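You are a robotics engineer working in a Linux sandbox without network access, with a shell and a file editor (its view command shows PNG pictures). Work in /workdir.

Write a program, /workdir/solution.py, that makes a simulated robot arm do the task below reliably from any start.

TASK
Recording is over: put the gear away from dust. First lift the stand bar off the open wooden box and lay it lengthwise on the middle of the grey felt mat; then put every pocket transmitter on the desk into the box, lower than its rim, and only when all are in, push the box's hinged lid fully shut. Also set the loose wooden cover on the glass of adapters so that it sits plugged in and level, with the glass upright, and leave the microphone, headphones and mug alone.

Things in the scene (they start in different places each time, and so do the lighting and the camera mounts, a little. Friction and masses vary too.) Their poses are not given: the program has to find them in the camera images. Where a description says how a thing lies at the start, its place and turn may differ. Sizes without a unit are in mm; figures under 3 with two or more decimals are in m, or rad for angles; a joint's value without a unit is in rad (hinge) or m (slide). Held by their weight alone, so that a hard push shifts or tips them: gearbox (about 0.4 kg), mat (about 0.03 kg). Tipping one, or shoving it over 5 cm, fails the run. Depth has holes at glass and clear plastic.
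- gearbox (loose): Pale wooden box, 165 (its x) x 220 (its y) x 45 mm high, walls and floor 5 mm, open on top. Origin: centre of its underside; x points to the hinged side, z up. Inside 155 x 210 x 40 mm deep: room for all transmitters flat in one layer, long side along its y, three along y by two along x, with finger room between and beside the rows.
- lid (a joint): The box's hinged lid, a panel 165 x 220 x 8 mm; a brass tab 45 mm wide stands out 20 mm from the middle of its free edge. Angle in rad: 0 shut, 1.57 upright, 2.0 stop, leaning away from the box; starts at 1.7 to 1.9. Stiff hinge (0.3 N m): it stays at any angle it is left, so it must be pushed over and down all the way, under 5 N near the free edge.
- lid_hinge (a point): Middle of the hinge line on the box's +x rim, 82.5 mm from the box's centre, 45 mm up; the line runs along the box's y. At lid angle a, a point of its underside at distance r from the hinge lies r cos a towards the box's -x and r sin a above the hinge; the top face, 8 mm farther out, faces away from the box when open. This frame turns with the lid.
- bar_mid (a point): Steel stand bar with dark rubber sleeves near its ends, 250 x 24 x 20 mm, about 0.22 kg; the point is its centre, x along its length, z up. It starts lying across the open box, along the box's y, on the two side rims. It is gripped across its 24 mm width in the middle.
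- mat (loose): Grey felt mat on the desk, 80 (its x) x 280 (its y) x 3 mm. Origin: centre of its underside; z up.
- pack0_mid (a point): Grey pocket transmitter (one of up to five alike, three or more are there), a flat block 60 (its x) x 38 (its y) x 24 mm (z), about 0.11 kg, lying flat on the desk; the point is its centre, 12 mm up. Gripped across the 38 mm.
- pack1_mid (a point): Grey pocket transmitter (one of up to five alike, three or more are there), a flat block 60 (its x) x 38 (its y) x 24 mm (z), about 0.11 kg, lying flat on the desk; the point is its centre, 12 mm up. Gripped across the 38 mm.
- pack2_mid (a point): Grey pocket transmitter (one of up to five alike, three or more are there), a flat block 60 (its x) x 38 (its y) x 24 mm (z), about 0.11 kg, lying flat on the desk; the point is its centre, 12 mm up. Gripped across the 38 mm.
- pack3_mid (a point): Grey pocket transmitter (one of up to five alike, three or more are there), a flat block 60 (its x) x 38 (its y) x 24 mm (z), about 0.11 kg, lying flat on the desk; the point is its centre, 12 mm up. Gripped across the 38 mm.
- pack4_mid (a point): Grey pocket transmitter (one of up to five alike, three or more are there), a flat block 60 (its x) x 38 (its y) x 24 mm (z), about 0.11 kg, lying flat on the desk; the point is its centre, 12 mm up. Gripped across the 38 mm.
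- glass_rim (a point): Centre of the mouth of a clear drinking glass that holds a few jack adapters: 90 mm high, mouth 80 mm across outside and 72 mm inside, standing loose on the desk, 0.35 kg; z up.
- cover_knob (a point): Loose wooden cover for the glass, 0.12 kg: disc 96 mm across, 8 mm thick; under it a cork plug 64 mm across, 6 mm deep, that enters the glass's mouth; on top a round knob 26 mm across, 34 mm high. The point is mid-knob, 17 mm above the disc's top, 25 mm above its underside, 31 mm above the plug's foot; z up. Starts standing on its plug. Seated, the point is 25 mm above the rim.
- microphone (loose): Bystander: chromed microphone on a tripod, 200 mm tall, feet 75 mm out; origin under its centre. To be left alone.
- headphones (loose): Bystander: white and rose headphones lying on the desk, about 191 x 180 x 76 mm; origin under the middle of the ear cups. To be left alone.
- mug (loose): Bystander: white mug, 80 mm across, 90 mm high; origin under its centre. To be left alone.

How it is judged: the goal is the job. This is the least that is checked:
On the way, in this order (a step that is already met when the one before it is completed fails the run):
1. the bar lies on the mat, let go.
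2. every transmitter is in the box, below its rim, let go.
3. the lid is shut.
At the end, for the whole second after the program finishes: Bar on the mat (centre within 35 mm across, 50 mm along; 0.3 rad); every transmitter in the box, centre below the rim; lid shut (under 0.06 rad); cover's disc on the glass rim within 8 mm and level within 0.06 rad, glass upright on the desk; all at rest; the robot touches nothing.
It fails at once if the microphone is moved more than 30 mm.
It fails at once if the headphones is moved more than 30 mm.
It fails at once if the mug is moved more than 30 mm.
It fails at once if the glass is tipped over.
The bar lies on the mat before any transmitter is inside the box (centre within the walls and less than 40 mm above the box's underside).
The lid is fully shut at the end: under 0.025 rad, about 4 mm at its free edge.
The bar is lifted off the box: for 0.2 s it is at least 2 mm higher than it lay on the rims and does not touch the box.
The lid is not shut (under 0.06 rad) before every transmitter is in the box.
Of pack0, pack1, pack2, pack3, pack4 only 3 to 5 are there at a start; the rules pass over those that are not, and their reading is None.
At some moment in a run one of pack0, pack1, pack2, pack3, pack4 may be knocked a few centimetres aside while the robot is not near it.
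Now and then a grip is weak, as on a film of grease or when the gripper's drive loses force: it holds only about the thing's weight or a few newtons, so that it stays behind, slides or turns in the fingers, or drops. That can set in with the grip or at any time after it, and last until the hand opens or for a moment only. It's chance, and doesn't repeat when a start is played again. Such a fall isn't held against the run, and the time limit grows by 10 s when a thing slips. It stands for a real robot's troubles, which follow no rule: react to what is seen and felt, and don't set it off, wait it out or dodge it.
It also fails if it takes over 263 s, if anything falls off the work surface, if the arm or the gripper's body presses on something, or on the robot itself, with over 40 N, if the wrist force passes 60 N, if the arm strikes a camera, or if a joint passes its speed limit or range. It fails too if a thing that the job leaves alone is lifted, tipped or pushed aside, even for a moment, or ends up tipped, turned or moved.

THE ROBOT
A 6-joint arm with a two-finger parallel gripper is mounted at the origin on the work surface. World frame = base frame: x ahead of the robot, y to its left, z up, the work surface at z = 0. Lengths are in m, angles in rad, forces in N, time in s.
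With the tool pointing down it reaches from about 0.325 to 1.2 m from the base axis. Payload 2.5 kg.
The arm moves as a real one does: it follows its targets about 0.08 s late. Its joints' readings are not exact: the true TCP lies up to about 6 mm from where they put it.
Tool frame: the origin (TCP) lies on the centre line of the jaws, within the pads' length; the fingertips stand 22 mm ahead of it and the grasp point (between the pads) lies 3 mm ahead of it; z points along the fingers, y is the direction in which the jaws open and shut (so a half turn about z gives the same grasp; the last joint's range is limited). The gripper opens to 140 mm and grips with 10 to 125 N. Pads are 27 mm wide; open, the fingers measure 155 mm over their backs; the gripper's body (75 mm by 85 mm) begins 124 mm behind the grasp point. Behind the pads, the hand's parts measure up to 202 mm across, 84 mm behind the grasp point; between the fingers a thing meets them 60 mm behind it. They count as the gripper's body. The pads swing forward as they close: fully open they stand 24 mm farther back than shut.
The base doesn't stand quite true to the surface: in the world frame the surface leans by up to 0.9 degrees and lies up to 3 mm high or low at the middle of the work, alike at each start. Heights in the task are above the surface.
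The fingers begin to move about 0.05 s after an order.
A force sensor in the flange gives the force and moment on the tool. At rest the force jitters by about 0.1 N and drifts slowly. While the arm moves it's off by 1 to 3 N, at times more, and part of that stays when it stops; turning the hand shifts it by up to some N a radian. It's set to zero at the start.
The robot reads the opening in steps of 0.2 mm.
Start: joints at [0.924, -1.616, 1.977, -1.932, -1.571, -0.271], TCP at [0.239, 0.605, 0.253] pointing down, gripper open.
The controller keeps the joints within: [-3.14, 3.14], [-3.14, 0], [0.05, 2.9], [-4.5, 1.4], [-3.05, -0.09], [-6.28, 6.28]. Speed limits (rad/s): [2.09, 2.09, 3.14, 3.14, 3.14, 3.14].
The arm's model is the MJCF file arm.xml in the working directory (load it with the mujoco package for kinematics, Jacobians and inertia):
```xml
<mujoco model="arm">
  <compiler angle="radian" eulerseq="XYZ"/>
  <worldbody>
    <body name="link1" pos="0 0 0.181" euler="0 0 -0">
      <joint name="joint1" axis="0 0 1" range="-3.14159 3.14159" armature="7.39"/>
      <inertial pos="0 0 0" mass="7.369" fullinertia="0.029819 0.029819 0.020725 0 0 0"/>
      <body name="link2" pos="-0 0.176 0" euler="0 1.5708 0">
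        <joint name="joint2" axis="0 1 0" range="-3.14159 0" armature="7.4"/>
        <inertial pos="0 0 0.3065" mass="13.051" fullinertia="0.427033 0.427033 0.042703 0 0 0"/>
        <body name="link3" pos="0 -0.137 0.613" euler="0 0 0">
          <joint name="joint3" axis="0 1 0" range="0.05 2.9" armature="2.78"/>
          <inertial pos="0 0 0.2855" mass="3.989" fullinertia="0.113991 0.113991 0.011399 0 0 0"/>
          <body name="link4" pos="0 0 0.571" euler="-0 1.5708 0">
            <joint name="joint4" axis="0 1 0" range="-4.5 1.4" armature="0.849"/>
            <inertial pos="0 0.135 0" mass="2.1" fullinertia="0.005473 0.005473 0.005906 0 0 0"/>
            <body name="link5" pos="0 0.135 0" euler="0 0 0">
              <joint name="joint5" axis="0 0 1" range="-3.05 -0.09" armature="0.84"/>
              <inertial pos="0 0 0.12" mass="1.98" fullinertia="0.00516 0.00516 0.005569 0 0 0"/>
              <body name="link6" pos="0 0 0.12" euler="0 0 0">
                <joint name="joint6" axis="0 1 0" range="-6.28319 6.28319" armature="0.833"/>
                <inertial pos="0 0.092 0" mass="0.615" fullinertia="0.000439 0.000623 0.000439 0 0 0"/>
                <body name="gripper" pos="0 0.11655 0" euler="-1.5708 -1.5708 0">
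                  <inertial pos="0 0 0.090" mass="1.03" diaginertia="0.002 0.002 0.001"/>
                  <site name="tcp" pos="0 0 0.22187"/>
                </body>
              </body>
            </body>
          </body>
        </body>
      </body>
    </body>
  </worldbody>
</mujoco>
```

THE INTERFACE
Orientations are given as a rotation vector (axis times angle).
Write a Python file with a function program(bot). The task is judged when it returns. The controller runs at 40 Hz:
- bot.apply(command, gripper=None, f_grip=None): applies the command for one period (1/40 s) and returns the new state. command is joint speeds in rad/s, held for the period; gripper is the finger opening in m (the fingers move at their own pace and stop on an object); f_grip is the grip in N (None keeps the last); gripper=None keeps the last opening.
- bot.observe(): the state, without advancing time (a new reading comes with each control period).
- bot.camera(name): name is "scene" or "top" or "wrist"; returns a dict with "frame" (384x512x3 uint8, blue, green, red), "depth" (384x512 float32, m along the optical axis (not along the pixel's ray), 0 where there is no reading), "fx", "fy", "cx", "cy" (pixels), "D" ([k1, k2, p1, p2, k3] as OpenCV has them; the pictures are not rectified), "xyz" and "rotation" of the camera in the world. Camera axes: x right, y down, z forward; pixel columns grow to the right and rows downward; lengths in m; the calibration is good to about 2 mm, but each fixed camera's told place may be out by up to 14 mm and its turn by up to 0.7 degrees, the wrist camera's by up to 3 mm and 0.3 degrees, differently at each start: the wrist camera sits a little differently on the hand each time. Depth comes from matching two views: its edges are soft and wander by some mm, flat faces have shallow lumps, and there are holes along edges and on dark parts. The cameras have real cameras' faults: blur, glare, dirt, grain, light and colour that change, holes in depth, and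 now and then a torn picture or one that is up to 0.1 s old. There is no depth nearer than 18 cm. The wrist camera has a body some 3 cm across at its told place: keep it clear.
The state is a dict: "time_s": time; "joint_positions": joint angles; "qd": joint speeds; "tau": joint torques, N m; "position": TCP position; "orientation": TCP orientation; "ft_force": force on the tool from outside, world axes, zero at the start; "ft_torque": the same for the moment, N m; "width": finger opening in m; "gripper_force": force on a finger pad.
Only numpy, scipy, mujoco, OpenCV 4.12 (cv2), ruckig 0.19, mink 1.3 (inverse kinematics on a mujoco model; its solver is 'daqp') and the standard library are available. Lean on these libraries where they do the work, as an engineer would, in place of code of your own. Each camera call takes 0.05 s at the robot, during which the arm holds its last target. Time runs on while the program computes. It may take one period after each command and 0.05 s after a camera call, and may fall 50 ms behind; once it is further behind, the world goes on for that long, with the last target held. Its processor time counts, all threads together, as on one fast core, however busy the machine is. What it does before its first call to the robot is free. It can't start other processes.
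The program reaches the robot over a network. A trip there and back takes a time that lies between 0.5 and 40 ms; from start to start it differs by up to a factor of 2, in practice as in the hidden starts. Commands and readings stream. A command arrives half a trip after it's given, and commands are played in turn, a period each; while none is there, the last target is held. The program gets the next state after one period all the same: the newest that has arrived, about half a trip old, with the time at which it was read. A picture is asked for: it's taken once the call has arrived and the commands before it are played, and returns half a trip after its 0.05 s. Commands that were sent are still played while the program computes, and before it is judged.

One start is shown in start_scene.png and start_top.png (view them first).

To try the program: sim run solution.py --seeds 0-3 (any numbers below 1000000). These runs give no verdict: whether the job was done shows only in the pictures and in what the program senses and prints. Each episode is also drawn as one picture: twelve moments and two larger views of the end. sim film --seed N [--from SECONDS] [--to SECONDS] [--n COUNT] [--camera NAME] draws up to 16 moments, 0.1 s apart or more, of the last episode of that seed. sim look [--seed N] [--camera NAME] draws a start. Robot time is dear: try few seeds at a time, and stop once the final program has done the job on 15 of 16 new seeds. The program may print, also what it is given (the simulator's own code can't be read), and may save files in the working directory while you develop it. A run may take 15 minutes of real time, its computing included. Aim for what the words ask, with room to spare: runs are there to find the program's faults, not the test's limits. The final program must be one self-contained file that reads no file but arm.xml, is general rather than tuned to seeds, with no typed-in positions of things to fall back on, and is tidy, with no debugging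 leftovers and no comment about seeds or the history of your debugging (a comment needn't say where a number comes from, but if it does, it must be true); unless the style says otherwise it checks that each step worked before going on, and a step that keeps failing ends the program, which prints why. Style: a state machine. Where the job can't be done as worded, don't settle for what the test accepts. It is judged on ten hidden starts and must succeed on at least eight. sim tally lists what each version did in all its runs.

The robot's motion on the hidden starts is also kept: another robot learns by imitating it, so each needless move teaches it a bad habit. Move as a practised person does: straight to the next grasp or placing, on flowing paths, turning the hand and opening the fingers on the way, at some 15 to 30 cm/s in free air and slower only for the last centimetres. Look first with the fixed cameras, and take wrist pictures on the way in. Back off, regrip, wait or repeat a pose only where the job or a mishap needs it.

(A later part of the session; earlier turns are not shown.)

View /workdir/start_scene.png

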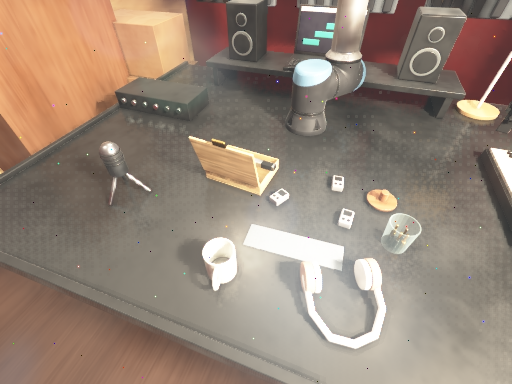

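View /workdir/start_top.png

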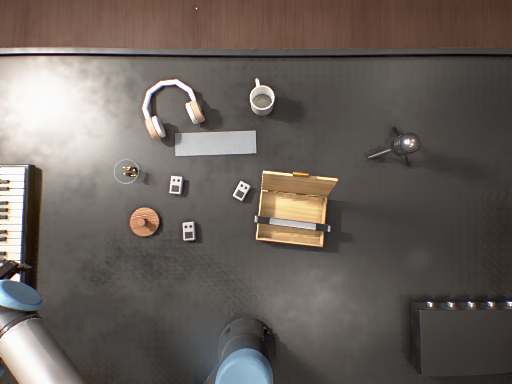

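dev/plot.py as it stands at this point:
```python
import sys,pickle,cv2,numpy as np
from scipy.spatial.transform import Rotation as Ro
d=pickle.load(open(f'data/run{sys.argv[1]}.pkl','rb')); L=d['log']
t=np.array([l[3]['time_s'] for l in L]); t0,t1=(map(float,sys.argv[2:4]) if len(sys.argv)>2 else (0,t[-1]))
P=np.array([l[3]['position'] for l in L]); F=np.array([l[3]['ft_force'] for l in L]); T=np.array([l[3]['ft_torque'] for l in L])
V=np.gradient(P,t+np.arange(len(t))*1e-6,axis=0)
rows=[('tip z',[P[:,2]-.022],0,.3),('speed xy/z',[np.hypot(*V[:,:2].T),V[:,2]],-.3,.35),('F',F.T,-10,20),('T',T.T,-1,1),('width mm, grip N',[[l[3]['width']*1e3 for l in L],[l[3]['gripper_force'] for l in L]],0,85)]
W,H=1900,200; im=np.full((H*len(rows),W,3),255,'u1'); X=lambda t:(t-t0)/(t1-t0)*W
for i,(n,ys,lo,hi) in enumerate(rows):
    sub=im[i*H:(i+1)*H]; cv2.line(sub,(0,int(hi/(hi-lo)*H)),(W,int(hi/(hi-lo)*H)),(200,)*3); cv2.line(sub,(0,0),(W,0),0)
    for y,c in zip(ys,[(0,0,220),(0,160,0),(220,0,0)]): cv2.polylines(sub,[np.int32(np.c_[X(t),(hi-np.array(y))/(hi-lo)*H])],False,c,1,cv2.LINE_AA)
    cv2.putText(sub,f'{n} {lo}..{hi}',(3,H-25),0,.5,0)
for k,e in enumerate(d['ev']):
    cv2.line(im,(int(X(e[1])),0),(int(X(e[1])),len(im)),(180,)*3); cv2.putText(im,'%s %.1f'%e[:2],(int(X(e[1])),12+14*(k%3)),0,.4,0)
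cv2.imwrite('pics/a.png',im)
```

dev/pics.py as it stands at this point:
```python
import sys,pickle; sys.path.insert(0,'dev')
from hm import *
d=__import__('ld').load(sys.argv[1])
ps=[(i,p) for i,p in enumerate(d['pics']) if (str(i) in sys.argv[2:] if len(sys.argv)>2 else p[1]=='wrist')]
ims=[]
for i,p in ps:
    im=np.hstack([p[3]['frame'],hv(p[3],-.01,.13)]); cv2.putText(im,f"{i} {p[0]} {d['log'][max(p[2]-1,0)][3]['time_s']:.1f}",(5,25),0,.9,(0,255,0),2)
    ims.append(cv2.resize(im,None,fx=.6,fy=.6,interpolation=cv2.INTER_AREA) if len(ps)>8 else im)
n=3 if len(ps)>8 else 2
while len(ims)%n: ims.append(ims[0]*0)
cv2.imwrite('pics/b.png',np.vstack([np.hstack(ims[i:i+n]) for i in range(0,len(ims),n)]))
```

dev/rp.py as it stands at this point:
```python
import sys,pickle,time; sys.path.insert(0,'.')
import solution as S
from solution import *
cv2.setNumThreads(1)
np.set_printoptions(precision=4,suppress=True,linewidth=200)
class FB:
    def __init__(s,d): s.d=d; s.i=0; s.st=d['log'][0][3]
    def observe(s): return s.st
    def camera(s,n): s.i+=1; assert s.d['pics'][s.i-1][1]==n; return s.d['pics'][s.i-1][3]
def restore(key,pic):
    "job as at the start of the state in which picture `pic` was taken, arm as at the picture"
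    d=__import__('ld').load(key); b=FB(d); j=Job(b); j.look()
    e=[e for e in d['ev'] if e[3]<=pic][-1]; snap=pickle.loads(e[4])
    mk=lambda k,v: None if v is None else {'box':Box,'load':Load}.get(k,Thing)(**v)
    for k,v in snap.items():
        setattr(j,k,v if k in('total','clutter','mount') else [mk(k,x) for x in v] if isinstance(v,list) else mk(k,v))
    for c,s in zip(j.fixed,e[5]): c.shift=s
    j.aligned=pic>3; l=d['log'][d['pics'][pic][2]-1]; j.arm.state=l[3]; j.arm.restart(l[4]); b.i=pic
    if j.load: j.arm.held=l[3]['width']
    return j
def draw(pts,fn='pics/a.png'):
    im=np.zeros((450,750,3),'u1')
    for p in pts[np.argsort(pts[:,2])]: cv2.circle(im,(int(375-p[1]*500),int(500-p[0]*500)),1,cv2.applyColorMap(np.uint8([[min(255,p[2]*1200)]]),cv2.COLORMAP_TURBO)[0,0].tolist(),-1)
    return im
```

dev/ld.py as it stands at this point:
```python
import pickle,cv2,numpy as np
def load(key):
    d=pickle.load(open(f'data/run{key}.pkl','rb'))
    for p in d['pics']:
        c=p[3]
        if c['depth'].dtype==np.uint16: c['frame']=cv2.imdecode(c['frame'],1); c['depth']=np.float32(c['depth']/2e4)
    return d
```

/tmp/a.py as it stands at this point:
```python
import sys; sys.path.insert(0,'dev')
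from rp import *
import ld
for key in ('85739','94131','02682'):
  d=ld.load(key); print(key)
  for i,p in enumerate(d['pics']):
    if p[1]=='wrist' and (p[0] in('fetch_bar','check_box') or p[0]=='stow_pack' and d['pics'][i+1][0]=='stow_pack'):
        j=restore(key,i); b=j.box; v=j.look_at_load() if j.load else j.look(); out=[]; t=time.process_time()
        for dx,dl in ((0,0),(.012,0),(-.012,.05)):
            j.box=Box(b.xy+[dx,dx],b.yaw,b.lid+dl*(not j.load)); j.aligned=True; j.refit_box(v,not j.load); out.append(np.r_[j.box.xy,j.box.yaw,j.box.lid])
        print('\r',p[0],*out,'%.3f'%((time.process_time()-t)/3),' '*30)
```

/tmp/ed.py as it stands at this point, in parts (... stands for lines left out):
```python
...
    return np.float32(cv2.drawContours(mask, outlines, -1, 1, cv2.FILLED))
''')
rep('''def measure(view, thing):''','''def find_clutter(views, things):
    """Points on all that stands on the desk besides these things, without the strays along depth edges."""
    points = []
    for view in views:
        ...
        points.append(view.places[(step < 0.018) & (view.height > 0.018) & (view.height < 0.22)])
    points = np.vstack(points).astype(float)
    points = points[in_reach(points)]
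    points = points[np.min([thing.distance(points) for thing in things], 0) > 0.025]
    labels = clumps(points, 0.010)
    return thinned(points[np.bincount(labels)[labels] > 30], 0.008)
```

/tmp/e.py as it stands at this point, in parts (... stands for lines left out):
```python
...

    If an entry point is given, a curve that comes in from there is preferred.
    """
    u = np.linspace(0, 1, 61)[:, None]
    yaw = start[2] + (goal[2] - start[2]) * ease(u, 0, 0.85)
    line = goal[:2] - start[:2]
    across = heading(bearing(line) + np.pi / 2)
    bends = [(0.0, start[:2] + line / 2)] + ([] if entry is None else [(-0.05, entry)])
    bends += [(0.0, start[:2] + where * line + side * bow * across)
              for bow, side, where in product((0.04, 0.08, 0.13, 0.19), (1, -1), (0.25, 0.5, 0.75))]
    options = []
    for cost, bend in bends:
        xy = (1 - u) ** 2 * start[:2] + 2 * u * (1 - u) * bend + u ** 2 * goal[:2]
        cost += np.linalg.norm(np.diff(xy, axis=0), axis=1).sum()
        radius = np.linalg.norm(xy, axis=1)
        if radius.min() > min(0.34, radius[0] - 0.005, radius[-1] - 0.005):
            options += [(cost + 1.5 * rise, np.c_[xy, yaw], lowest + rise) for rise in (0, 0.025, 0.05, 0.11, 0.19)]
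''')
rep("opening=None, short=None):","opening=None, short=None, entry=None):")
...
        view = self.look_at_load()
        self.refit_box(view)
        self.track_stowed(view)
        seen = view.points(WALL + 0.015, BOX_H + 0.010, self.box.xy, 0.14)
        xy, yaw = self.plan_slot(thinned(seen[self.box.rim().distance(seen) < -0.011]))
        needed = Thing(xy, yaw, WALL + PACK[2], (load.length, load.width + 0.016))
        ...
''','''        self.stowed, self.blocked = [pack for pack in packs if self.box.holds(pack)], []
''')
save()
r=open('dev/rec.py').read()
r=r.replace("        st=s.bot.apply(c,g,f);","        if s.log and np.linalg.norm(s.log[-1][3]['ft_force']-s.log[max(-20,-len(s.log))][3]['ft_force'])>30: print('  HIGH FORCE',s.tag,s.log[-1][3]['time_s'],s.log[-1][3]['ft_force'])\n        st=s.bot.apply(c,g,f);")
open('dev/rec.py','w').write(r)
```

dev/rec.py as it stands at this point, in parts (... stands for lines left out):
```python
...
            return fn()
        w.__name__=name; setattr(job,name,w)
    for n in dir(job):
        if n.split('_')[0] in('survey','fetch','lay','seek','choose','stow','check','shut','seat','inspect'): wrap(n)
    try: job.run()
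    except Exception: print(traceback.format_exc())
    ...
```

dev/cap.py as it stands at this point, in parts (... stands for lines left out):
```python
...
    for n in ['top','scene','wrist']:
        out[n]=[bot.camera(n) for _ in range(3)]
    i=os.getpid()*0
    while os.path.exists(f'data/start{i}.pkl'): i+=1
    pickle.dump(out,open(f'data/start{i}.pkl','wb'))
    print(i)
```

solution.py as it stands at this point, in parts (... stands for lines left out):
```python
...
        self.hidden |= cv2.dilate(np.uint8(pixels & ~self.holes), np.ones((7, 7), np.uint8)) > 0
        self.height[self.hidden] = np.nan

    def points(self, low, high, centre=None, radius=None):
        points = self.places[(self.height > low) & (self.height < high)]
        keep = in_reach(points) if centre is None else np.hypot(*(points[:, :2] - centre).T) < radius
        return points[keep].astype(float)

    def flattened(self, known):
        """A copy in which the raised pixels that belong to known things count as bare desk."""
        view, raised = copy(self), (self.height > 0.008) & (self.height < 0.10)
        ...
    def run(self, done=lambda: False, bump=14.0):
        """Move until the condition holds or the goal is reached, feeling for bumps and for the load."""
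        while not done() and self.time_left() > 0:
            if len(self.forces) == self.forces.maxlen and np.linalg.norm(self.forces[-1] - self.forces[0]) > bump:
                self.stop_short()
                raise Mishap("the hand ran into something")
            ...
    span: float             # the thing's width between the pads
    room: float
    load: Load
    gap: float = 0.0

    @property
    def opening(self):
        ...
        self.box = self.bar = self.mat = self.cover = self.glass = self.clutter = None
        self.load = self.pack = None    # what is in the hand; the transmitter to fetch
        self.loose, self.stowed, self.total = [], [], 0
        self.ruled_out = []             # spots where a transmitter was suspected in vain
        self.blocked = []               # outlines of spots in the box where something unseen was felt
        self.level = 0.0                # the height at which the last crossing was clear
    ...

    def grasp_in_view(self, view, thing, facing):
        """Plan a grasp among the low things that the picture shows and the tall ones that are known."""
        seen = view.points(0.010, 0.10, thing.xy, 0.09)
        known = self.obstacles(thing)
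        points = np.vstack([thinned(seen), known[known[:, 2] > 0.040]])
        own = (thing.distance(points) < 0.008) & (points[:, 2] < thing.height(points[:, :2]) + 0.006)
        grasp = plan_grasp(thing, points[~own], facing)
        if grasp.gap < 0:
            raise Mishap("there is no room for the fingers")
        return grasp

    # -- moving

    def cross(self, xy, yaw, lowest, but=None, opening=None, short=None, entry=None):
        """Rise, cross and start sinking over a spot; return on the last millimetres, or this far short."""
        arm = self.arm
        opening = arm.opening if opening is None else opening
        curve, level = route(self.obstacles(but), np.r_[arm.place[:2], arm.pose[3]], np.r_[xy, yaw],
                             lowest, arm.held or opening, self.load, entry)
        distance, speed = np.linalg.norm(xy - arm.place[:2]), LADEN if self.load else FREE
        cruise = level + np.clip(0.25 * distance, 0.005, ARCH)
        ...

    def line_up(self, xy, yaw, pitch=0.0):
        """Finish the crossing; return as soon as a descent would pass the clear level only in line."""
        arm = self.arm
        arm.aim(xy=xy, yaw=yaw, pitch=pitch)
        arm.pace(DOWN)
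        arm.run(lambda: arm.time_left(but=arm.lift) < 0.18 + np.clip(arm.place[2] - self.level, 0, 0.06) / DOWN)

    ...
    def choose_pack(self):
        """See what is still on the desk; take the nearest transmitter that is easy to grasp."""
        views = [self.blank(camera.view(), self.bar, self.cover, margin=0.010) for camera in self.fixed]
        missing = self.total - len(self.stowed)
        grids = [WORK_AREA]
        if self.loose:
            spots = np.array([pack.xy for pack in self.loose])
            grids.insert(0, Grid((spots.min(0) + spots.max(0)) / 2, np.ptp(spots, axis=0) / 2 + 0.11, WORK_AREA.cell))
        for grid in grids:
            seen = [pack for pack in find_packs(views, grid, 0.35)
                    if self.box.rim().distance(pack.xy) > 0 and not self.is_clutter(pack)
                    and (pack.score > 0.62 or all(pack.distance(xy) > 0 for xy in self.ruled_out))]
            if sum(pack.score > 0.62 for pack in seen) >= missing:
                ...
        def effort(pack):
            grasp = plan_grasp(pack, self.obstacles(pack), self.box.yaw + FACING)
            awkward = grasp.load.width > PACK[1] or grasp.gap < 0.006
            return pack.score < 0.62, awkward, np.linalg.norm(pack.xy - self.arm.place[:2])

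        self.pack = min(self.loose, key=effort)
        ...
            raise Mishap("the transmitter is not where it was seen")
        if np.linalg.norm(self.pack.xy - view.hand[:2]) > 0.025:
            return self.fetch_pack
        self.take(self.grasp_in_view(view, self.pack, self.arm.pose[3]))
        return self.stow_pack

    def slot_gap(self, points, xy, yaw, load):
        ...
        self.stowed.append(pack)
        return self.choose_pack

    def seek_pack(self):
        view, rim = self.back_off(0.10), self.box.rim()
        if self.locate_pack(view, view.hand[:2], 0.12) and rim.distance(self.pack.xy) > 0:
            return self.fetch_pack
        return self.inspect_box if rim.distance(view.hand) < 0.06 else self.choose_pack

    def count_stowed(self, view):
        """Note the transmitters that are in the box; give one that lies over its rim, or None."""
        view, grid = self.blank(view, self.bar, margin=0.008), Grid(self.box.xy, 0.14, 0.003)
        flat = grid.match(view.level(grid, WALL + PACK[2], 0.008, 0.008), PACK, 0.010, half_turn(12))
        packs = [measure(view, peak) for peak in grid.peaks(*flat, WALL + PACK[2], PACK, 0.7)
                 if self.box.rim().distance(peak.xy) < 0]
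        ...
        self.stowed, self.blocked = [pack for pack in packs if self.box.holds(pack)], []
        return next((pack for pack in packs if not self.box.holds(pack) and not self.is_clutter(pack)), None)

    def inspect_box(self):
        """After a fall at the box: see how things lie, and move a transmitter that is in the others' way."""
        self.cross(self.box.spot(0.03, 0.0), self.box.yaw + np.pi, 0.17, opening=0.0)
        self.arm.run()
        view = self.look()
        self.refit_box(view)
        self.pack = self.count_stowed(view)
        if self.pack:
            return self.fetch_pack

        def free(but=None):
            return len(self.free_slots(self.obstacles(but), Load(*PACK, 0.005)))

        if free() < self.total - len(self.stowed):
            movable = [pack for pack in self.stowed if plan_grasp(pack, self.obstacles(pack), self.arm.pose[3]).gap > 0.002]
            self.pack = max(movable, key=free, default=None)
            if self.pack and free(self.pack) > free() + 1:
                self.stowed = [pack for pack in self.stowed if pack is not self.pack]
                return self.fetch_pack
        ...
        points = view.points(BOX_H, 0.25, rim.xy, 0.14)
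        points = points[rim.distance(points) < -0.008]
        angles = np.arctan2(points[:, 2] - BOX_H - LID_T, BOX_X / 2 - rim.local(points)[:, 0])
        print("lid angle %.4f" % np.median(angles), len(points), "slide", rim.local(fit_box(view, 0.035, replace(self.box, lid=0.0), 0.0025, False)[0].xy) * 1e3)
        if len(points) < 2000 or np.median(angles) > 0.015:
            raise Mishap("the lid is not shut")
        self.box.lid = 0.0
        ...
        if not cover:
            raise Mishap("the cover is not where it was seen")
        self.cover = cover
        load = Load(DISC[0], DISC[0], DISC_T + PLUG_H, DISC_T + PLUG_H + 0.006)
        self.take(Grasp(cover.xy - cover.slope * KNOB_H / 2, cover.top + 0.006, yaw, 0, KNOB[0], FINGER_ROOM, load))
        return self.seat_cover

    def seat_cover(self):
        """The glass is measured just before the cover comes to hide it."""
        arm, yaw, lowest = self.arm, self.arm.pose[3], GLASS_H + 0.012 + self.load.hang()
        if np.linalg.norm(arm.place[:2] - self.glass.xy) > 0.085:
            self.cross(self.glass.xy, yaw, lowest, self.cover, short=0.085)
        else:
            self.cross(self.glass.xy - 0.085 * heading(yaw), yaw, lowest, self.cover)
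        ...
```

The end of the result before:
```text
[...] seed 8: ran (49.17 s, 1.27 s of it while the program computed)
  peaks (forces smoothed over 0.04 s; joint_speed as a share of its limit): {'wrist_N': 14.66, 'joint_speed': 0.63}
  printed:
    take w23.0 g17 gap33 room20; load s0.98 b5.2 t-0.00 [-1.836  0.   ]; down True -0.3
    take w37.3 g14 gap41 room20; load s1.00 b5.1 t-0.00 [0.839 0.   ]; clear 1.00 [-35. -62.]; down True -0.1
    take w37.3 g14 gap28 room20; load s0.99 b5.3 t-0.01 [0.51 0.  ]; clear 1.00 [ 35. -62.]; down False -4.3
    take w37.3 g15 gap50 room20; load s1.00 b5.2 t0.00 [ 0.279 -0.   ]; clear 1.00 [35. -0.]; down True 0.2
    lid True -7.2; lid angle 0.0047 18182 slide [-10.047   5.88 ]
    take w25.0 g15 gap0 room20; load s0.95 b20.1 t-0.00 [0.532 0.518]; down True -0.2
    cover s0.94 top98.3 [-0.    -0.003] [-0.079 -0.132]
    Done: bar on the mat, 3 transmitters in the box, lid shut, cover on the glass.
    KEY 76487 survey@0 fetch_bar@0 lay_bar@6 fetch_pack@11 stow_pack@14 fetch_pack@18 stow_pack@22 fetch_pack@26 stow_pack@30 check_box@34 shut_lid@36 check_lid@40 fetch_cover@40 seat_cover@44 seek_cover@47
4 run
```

```bash
cd /workdir; python dev/plot.py 76487; python dev/pics.py 63554; cat > /tmp/a.py <<'E'
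import sys; sys.path.insert(0,'dev')
from rp import *
import ld
for key in ('76487','63554','23587'):
  d=ld.load(key); print(key)
  for i,p in enumerate(d['pics']):
    if p[0]=='stow_pack' and d['pics'][i+1][0]=='stow_pack':
        j=restore(key,i); pre=j.box.rim().local(j.plan_slot()[0]); v=j.look_at_load(); j.refit_box(v)
        seen=v.points(WALL+.015,BOX_H+.01,j.box.xy,.14); seen=seen[j.box.rim().distance(seen)<-.011]
        for s in j.stowed: seen=seen[s.distance(seen)>.004]
        print('\r',i,pre,len(seen),(np.c_[j.box.rim().local(seen),seen[:,2]][::max(1,len(seen)//4)]*1e3).round().tolist())
E
python /tmp/a.py | sed 's/.*\r//'
```

View /workdir/pics/a.png

View /workdir/pics/b.png

```text
76487
 9 [ 0.035 -0.062] 5 [[62.0, -57.0, 39.0], [61.0, -56.0, 46.0], [62.0, -58.0, 48.0], [68.0, -62.0, 38.0], [68.0, -64.0, 45.0]]
 14 [ 0.035 -0.062] 4 [[63.0, -14.0, 32.0], [62.0, -13.0, 40.0], [59.0, -11.0, 52.0], [65.0, -12.0, 51.0]]
 19 [ 0.035 -0.   ] 3 [[17.0, -86.0, 20.0], [22.0, -87.0, 20.0], [25.0, -87.0, 20.0]]
63554
 9 [ 0.035 -0.062] 0 []
 14 [-0.035 -0.062] 29 [[-31.0, -20.0, 21.0], [45.0, -92.0, 38.0], [31.0, 25.0, 46.0], [69.0, 58.0, 43.0], [68.0, 77.0, 44.0]]
 19 [0.035 0.   ] 14 [[-2.0, -64.0, 21.0], [-1.0, -54.0, 21.0], [-1.0, -50.0, 20.0], [35.0, 32.0, 41.0], [69.0, -86.0, 20.0]]
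 25 [ 0.035 -0.   ] 11 [[-2.0, -81.0, 20.0], [-2.0, -57.0, 22.0], [-2.0, -55.0, 20.0], [34.0, 49.0, 29.0], [57.0, 20.0, 23.0], [56.0, 5.0, 53.0]]
23587
 9 [ 0.035 -0.062] 0 []
 14 [-0.035 -0.062] 20 [[-19.0, -12.0, 53.0], [50.0, -92.0, 38.0], [62.0, -26.0, 28.0], [61.0, -18.0, 39.0]]
 19 [-0.008  0.   ] 29 [[-63.0, 96.0, 21.0], [-39.0, 4.0, 42.0], [-25.0, -18.0, 49.0], [64.0, -40.0, 36.0], [24.0, -37.0, 50.0]]
```

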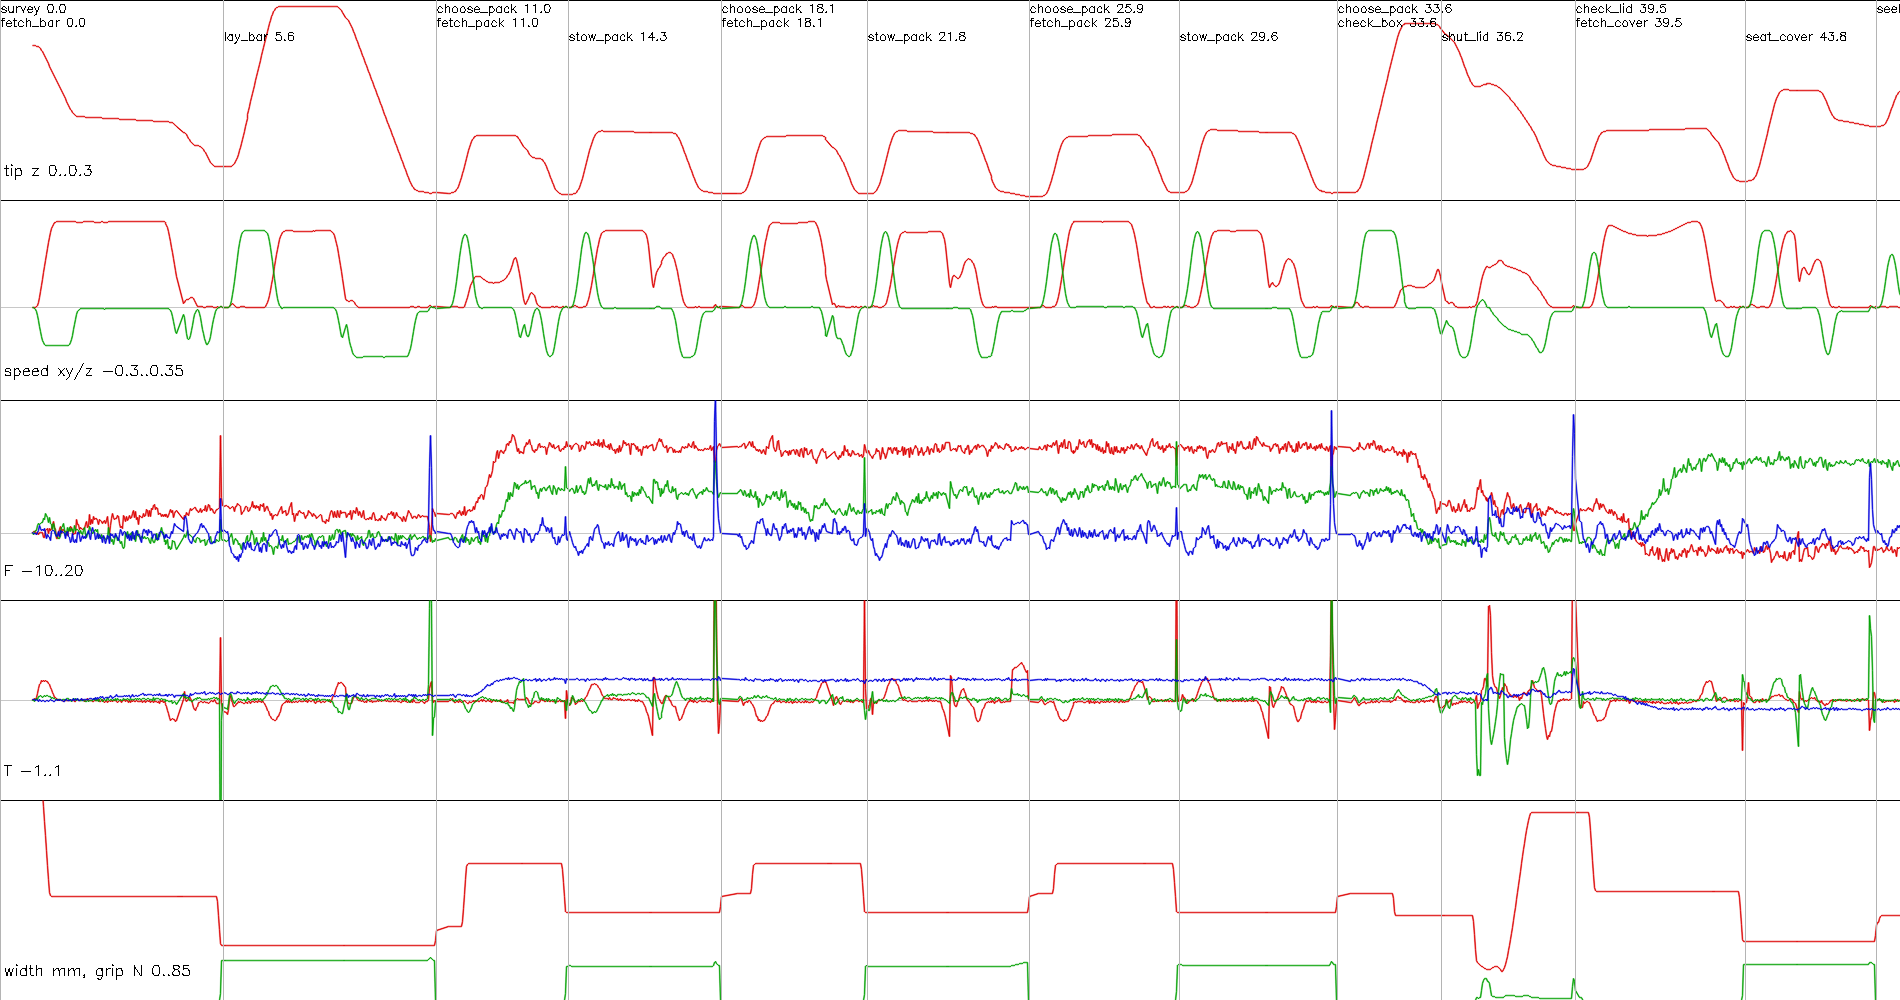

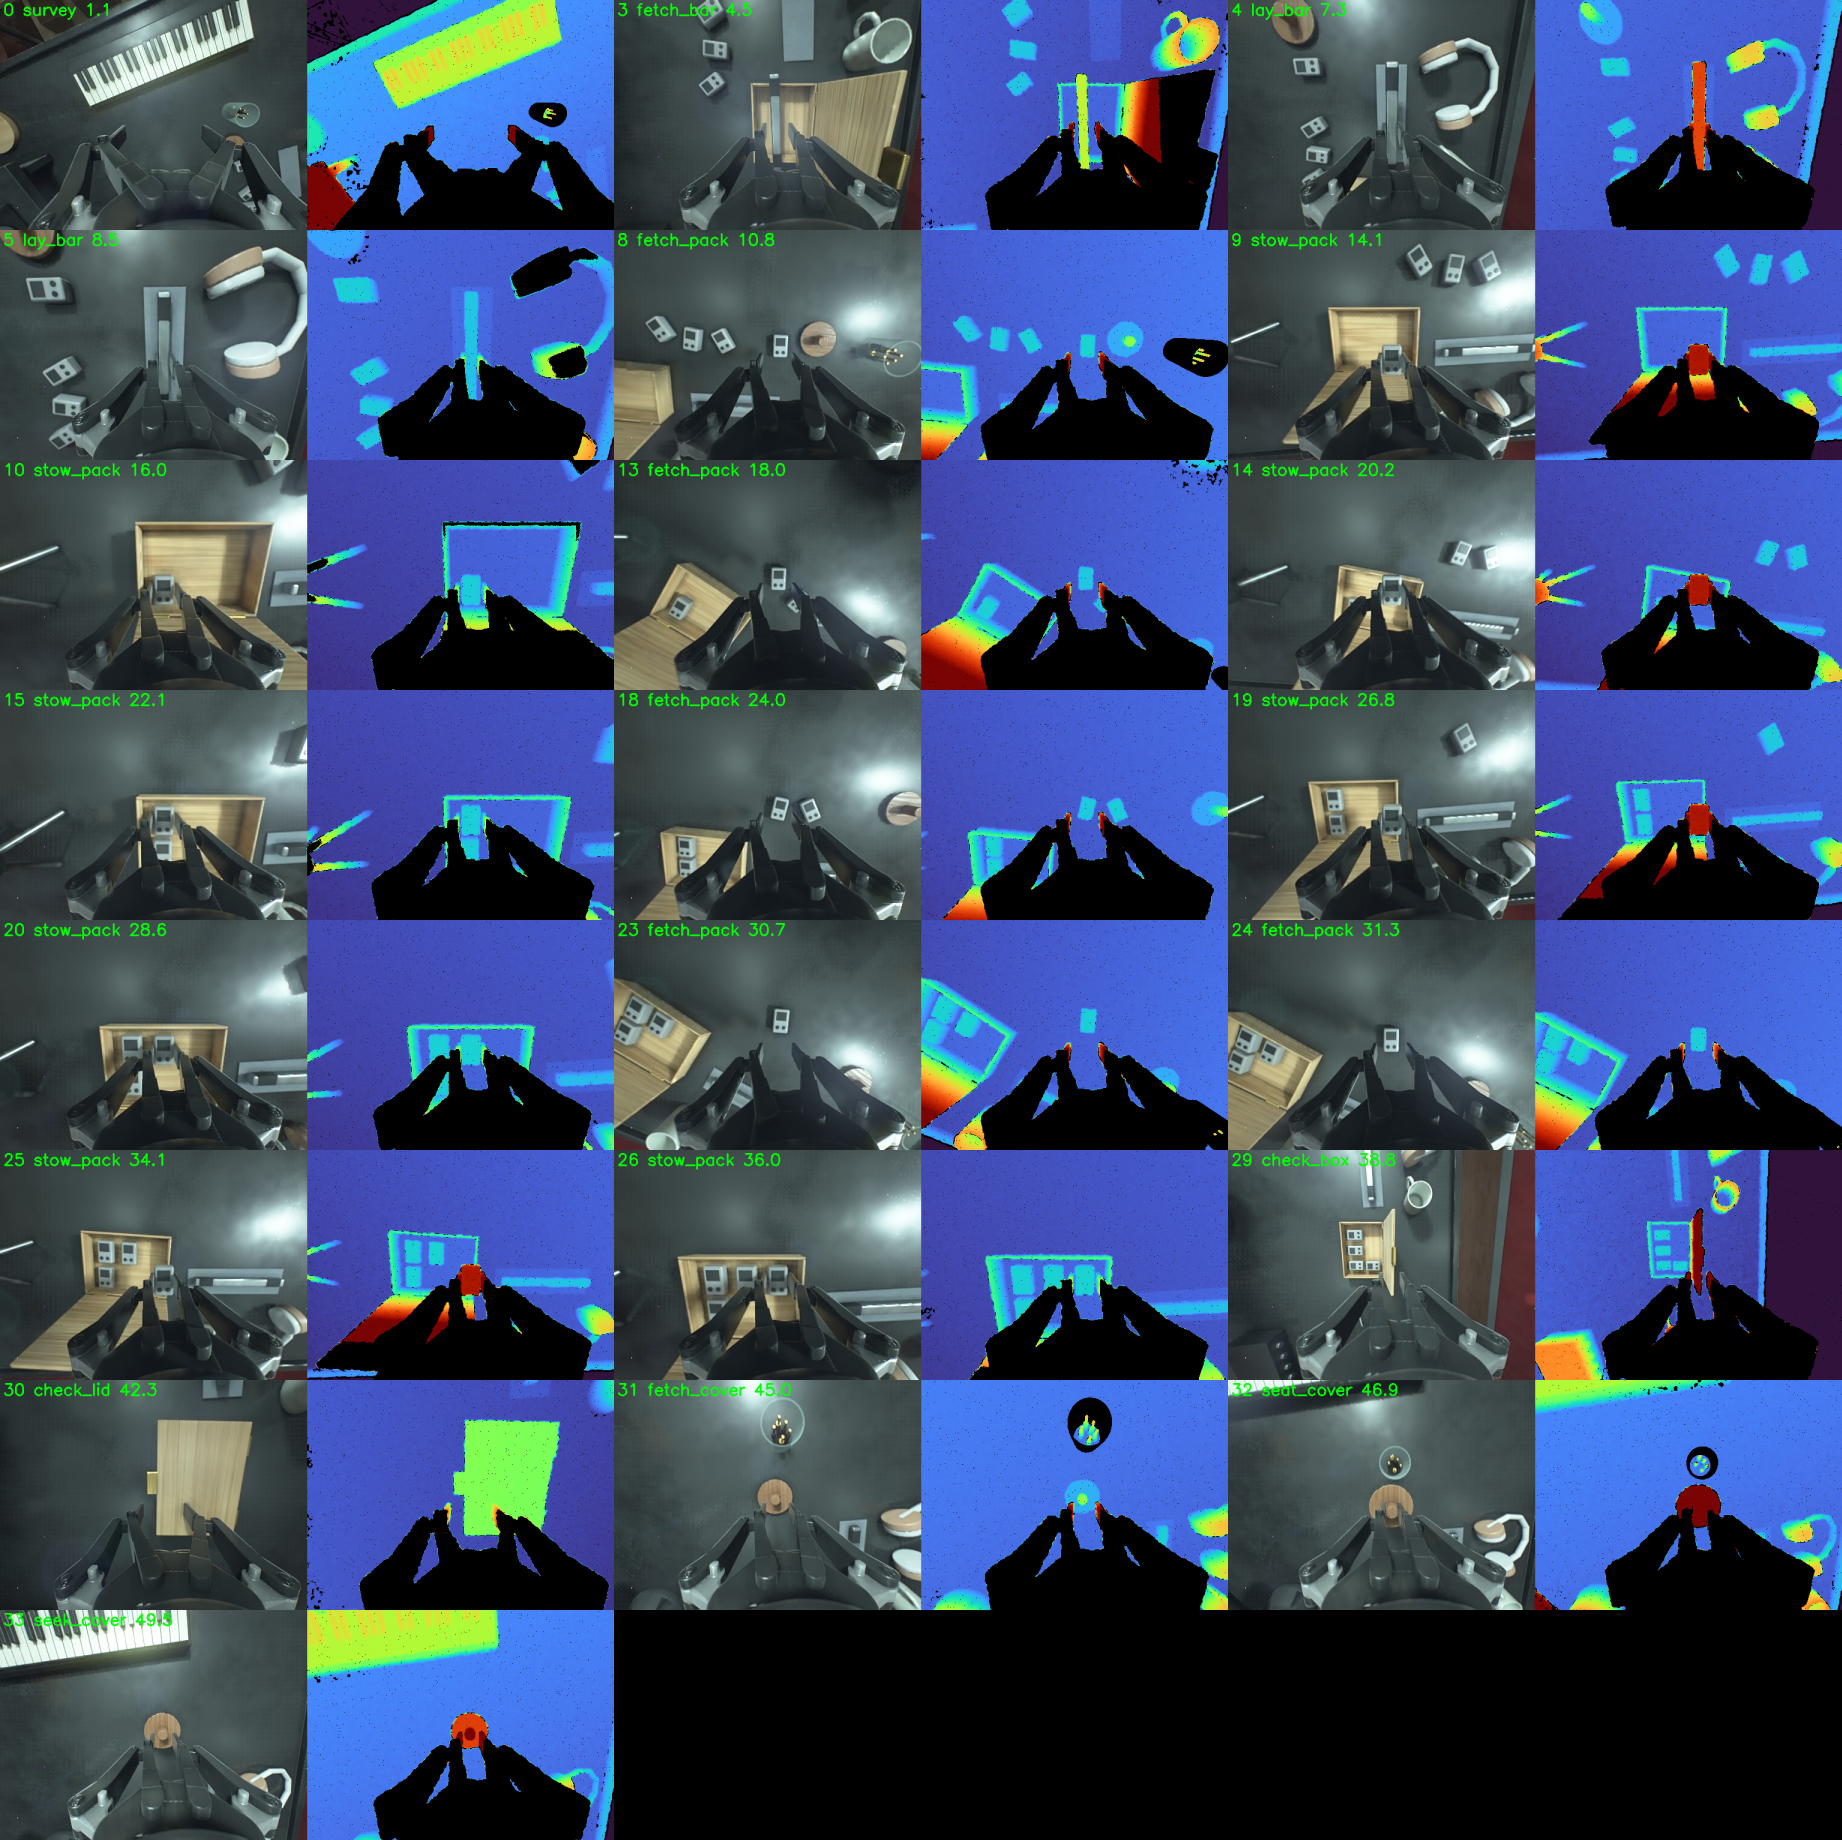

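```bash
cd /workdir; cat > /tmp/e.py <<'E'
exec(open('dev/ed.py').read())
between("    def points(self, low, high","    def flattened",'''    def points(self, low, high, centre=None, radius=None, step=None):
        """Places between two heights; given a step, without the strays where depth jumps by more."""
        keep = (self.height > low) & (self.height < high)
        if step:
            keep &= cv2.morphologyEx(self.picture["depth"], cv2.MORPH_GRADIENT, np.ones((2, 2), np.uint8)) < step
        points = self.places[keep]
        keep = in_reach(points) if centre is None else np.hypot(*(points[:, :2] - centre).T) < radius
        return points[keep].astype(float)

''')
between('''    """Points on all that stands on the desk''',"    points = points[np.min(",'''    """Points on all that stands on the desk besides these things."""
    points = np.vstack([view.points(0.018, 0.22, step=0.018) for view in views])
''')
rep("view.points(0.010, 0.10, thing.xy, 0.09)","view.points(0.010, 0.10, thing.xy, 0.09, step=0.005)")
rep("BOX_H + 0.010, self.box.xy, 0.14)","BOX_H + 0.025, self.box.xy, 0.14, step=0.004)")
between("    bends = [(0.0, start","        cost += np",'''    bends = [(0.0, start[:2] + line / 2, 2)] + ([] if entry is None else [(-0.05, entry, 2)])
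    bends += [(0.0, start[:2] + where * line + side * bow * across, pull)
              for (bow, pull), side, where in product(((0.04, 2), (0.08, 2), (0.13, 2), (0.19, 2), (0.19, 5), (0.26, 5)),
                                                      (1, -1), (0.25, 0.5, 0.75))]
    options = []
    for cost, bend, pull in bends:
        weights = np.c_[(1 - u) ** 2, pull * u * (1 - u), u ** 2]
        xy = weights @ [start[:2], bend, goal[:2]] / weights.sum(1, keepdims=True)
''')
rep("u = np.linspace(0, 1, 61)[:, None]","u = np.linspace(0, 1, 81)")
rep("options += [(cost + 1.5 * rise","options += [(cost + 2 * rise")
rep('''            if len(self.forces) == self.forces.maxlen and np.linalg.norm(self.forces[-1] - self.forces[0]) > bump:''','''            # Turning the hand shifts the sideways readings, so they count for less.
            change = (self.forces[-1] - self.forces[0]) * [0.6, 0.6, 1]
            if len(self.forces) == self.forces.maxlen and np.linalg.norm(change) > bump:''')
rep('''        grasp = plan_grasp(thing, points[~own], facing)
        if grasp.gap < 0:
            raise Mishap("there is no room for the fingers")
        return grasp
''','''        return plan_grasp(thing, points[~own], facing)
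''')
rep('''        arm = self.arm
        arm.opening = grasp.opening
        self.line_up(grasp.xy, grasp.yaw, grasp.pitch)
''','''        """Go down and grip; where room is short, feel the way past the thing's top."""
        arm, top = self.arm, grasp.h - grasp.load.below + grasp.load.thickness
        if grasp.gap < 0:
            raise Mishap("there is no room for the fingers")
        arm.opening = grasp.opening
        self.line_up(grasp.xy, grasp.yaw, grasp.pitch)
        if grasp.gap < 0.004 and arm.touch_down(top, top - 0.006):
            raise Mishap("a finger landed on something")
''')
rep("    gap: float = 0.0\n","    gap: float = np.inf     # between the hand and its neighbours\n")
rep('''        self.take(self.grasp_in_view(view, self.pack, self.arm.pose[3]))
''','''        grasp = self.grasp_in_view(view, self.pack, self.arm.pose[3])
        if grasp.gap < 0 and self.loose:
            self.put_off.append(self.pack.xy)
            return self.choose_pack
        self.take(grasp)
''')
s=s.replace("self.ruled_out","self.put_off")
rep("# spots where a transmitter was suspected in vain","# spots where no transmitter was found, or none could be grasped")
rep("self.put_off = []             #","self.put_off = []               #")
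rep('''            return pack.score < 0.62, awkward,''','''            return pack.score < 0.62, tried(pack), awkward,''')
rep('''(pack.score > 0.62 or all(pack.distance(xy) > 0 for xy in self.put_off))]''','''(pack.score > 0.62 or not tried(pack))]''')
rep('''        missing = self.total - len(self.stowed)
        grids = [WORK_AREA]
''','''        missing = self.total - len(self.stowed)

        def tried(pack):
            return sum(pack.distance(xy) < 0 for xy in self.put_off)

        grids = [WORK_AREA]
''')
between("    def seek_pack(self)","    def count_stowed",'''    def seek_pack(self):
        view = self.back_off(0.10)
        if not self.locate_pack(view, view.hand[:2], 0.12):
            return self.inspect_box if self.box.rim().distance(view.hand) < 0.06 else self.choose_pack
        if not self.box.holds(self.pack):
            return self.fetch_pack
        self.stowed.append(self.pack)
        return self.make_room

''')
between("    def inspect_box(self)","        def free(but=None)",'''    def inspect_box(self):
        """A transmitter fell out of sight near the box: look into it from higher up."""
        self.cross(self.box.spot(0.03, 0.0), self.box.yaw + np.pi, 0.17, opening=0.0)
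        self.arm.run()
        view = self.look()
        self.refit_box(view)
        self.pack = self.count_stowed(view)
        return self.fetch_pack if self.pack else self.make_room

    def make_room(self):
        """If a transmitter that fell into the box leaves too few slots for the rest, lay it anew."""
''')
rep("free(self.pack) > free() + 1","free(self.pack) > free() + 1")
rep('''        self.take(Grasp(cover.xy - cover.slope * KNOB_H / 2, cover.top + 0.006, yaw,''','''        tilt = np.linalg.norm(cover.slope)
        if tilt > 0.45:
            raise Mishap("the cover has toppled, and its knob is out of reach")
        self.take(Grasp(cover.xy - cover.slope * KNOB_H / 2, cover.top + 0.006 + 0.03 * tilt, yaw,''')
rep('''        load = Load(DISC[0], DISC[0], DISC_T + PLUG_H, DISC_T + PLUG_H + 0.006)
''','')
rep('''        self.take(Grasp(cover.xy - cover.slope * KNOB_H / 2, cover.top + 0.006 + 0.03 * tilt, yaw,''','''        over_disc = 0.006 + 0.03 * tilt
        load = Load(DISC[0], DISC[0], DISC_T + PLUG_H, DISC_T + PLUG_H + over_disc)
        self.take(Grasp(cover.xy - cover.slope * KNOB_H / 2, cover.top + over_disc, yaw,''')
rep('''        if np.linalg.norm(arm.place[:2] - self.glass.xy) > 0.085:
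''','''        distance = np.linalg.norm(arm.place[:2] - self.glass.xy)
        if distance < 0.098 and arm.place[2] < GLASS_H / 2:
            # It lies under the glass's flaring wall, and must be drawn clear as it rises.
            arm.aim(xy=self.glass.xy - 0.098 * heading(yaw))
        if distance > 0.085:
''')
rep("np.median(angles) > 0.015","np.median(angles) > 0.018")
rep("rim.local(fit_box(view, 0.035, replace(self.box, lid=0.0), 0.0025, False)[0].xy)","rim.local(measure(view, measure(view, replace(rim, top=0.053, size=(BOX_X, BOX_Y)))).xy)")
save()
r=open('dev/rec.py').read().replace("'inspect')","'inspect','make')"); open('dev/rec.py','w').write(r)
E
python /tmp/e.py; sed -i 's/j.box.xy,.14);/j.box.xy,.14,step=.004);/' /tmp/a.py;  python /tmp/a.py | sed 's/.*\r//'
cat > /tmp/b.py <<'E'
import sys; sys.path.insert(0,'dev')
from rp import *
class B:
    def __init__(s,d): s.d=d
    def camera(s,n): return s.d[n][0]
    def observe(s): return s.d['state']
ims=[]
for i in range(12):
    j=Job(B(pickle.load(open(f'data/start{i}.pkl','rb')))); j.survey(); im=draw(j.obstacles()); t=time.process_time()
    y=nearest_turn(j.bar.yaw,1.5); c,l=route(j.obstacles(j.bar),np.r_[j.bar.xy,y],np.r_[j.mat.xy,nearest_turn(j.mat.yaw,y)],.065,.024,Load(*BAR,.005),None); t=time.process_time()-t
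    c2,l2=route(j.obstacles(j.bar),np.r_[.24,.6,1.2],np.r_[j.bar.xy,y],.08,.044,None,None)
    print(i,j.total,l,l2,'%.3f'%t)
    for q in(c,c2): cv2.polylines(im,[np.int32(np.c_[375-q[:,1]*500,500-q[:,0]*500])],False,(255,255,255))
    ims.append(im[:,:650])
cv2.imwrite('pics/a.png',np.vstack([np.hstack(ims[i:i+3]) for i in (0,3,6,9)]))
E
python /tmp/b.py
```

View /workdir/pics/a.png

```text
76487
 9 [ 0.035 -0.062] 0 []
 14 [ 0.035 -0.062] 0 []
 19 [ 0.035 -0.   ] 0 []
63554
 9 [ 0.035 -0.062] 0 []
 14 [-0.035 -0.062] 0 []
 19 [0.035 0.   ] 0 []
 25 [ 0.035 -0.   ] 0 []
23587
 9 [ 0.035 -0.062] 0 []
 14 [-0.035 -0.062] 0 []
 19 [-0.008  0.   ] 0 []
0 3 0.115 0.08 0.121
1 4 0.065 0.08 0.007
2 3 0.065 0.08 0.036
3 3 0.065 0.08 0.017
4 4 0.065 0.08 0.020
5 4 0.065 0.08 0.007
6 5 0.065 0.08 0.044
7 4 0.065 0.08 0.010
8 3 0.065 0.08 0.072
9 4 0.065 0.08 0.033
10 4 0.065 0.08 0.007
11 3 0.065 0.08 0.021
```

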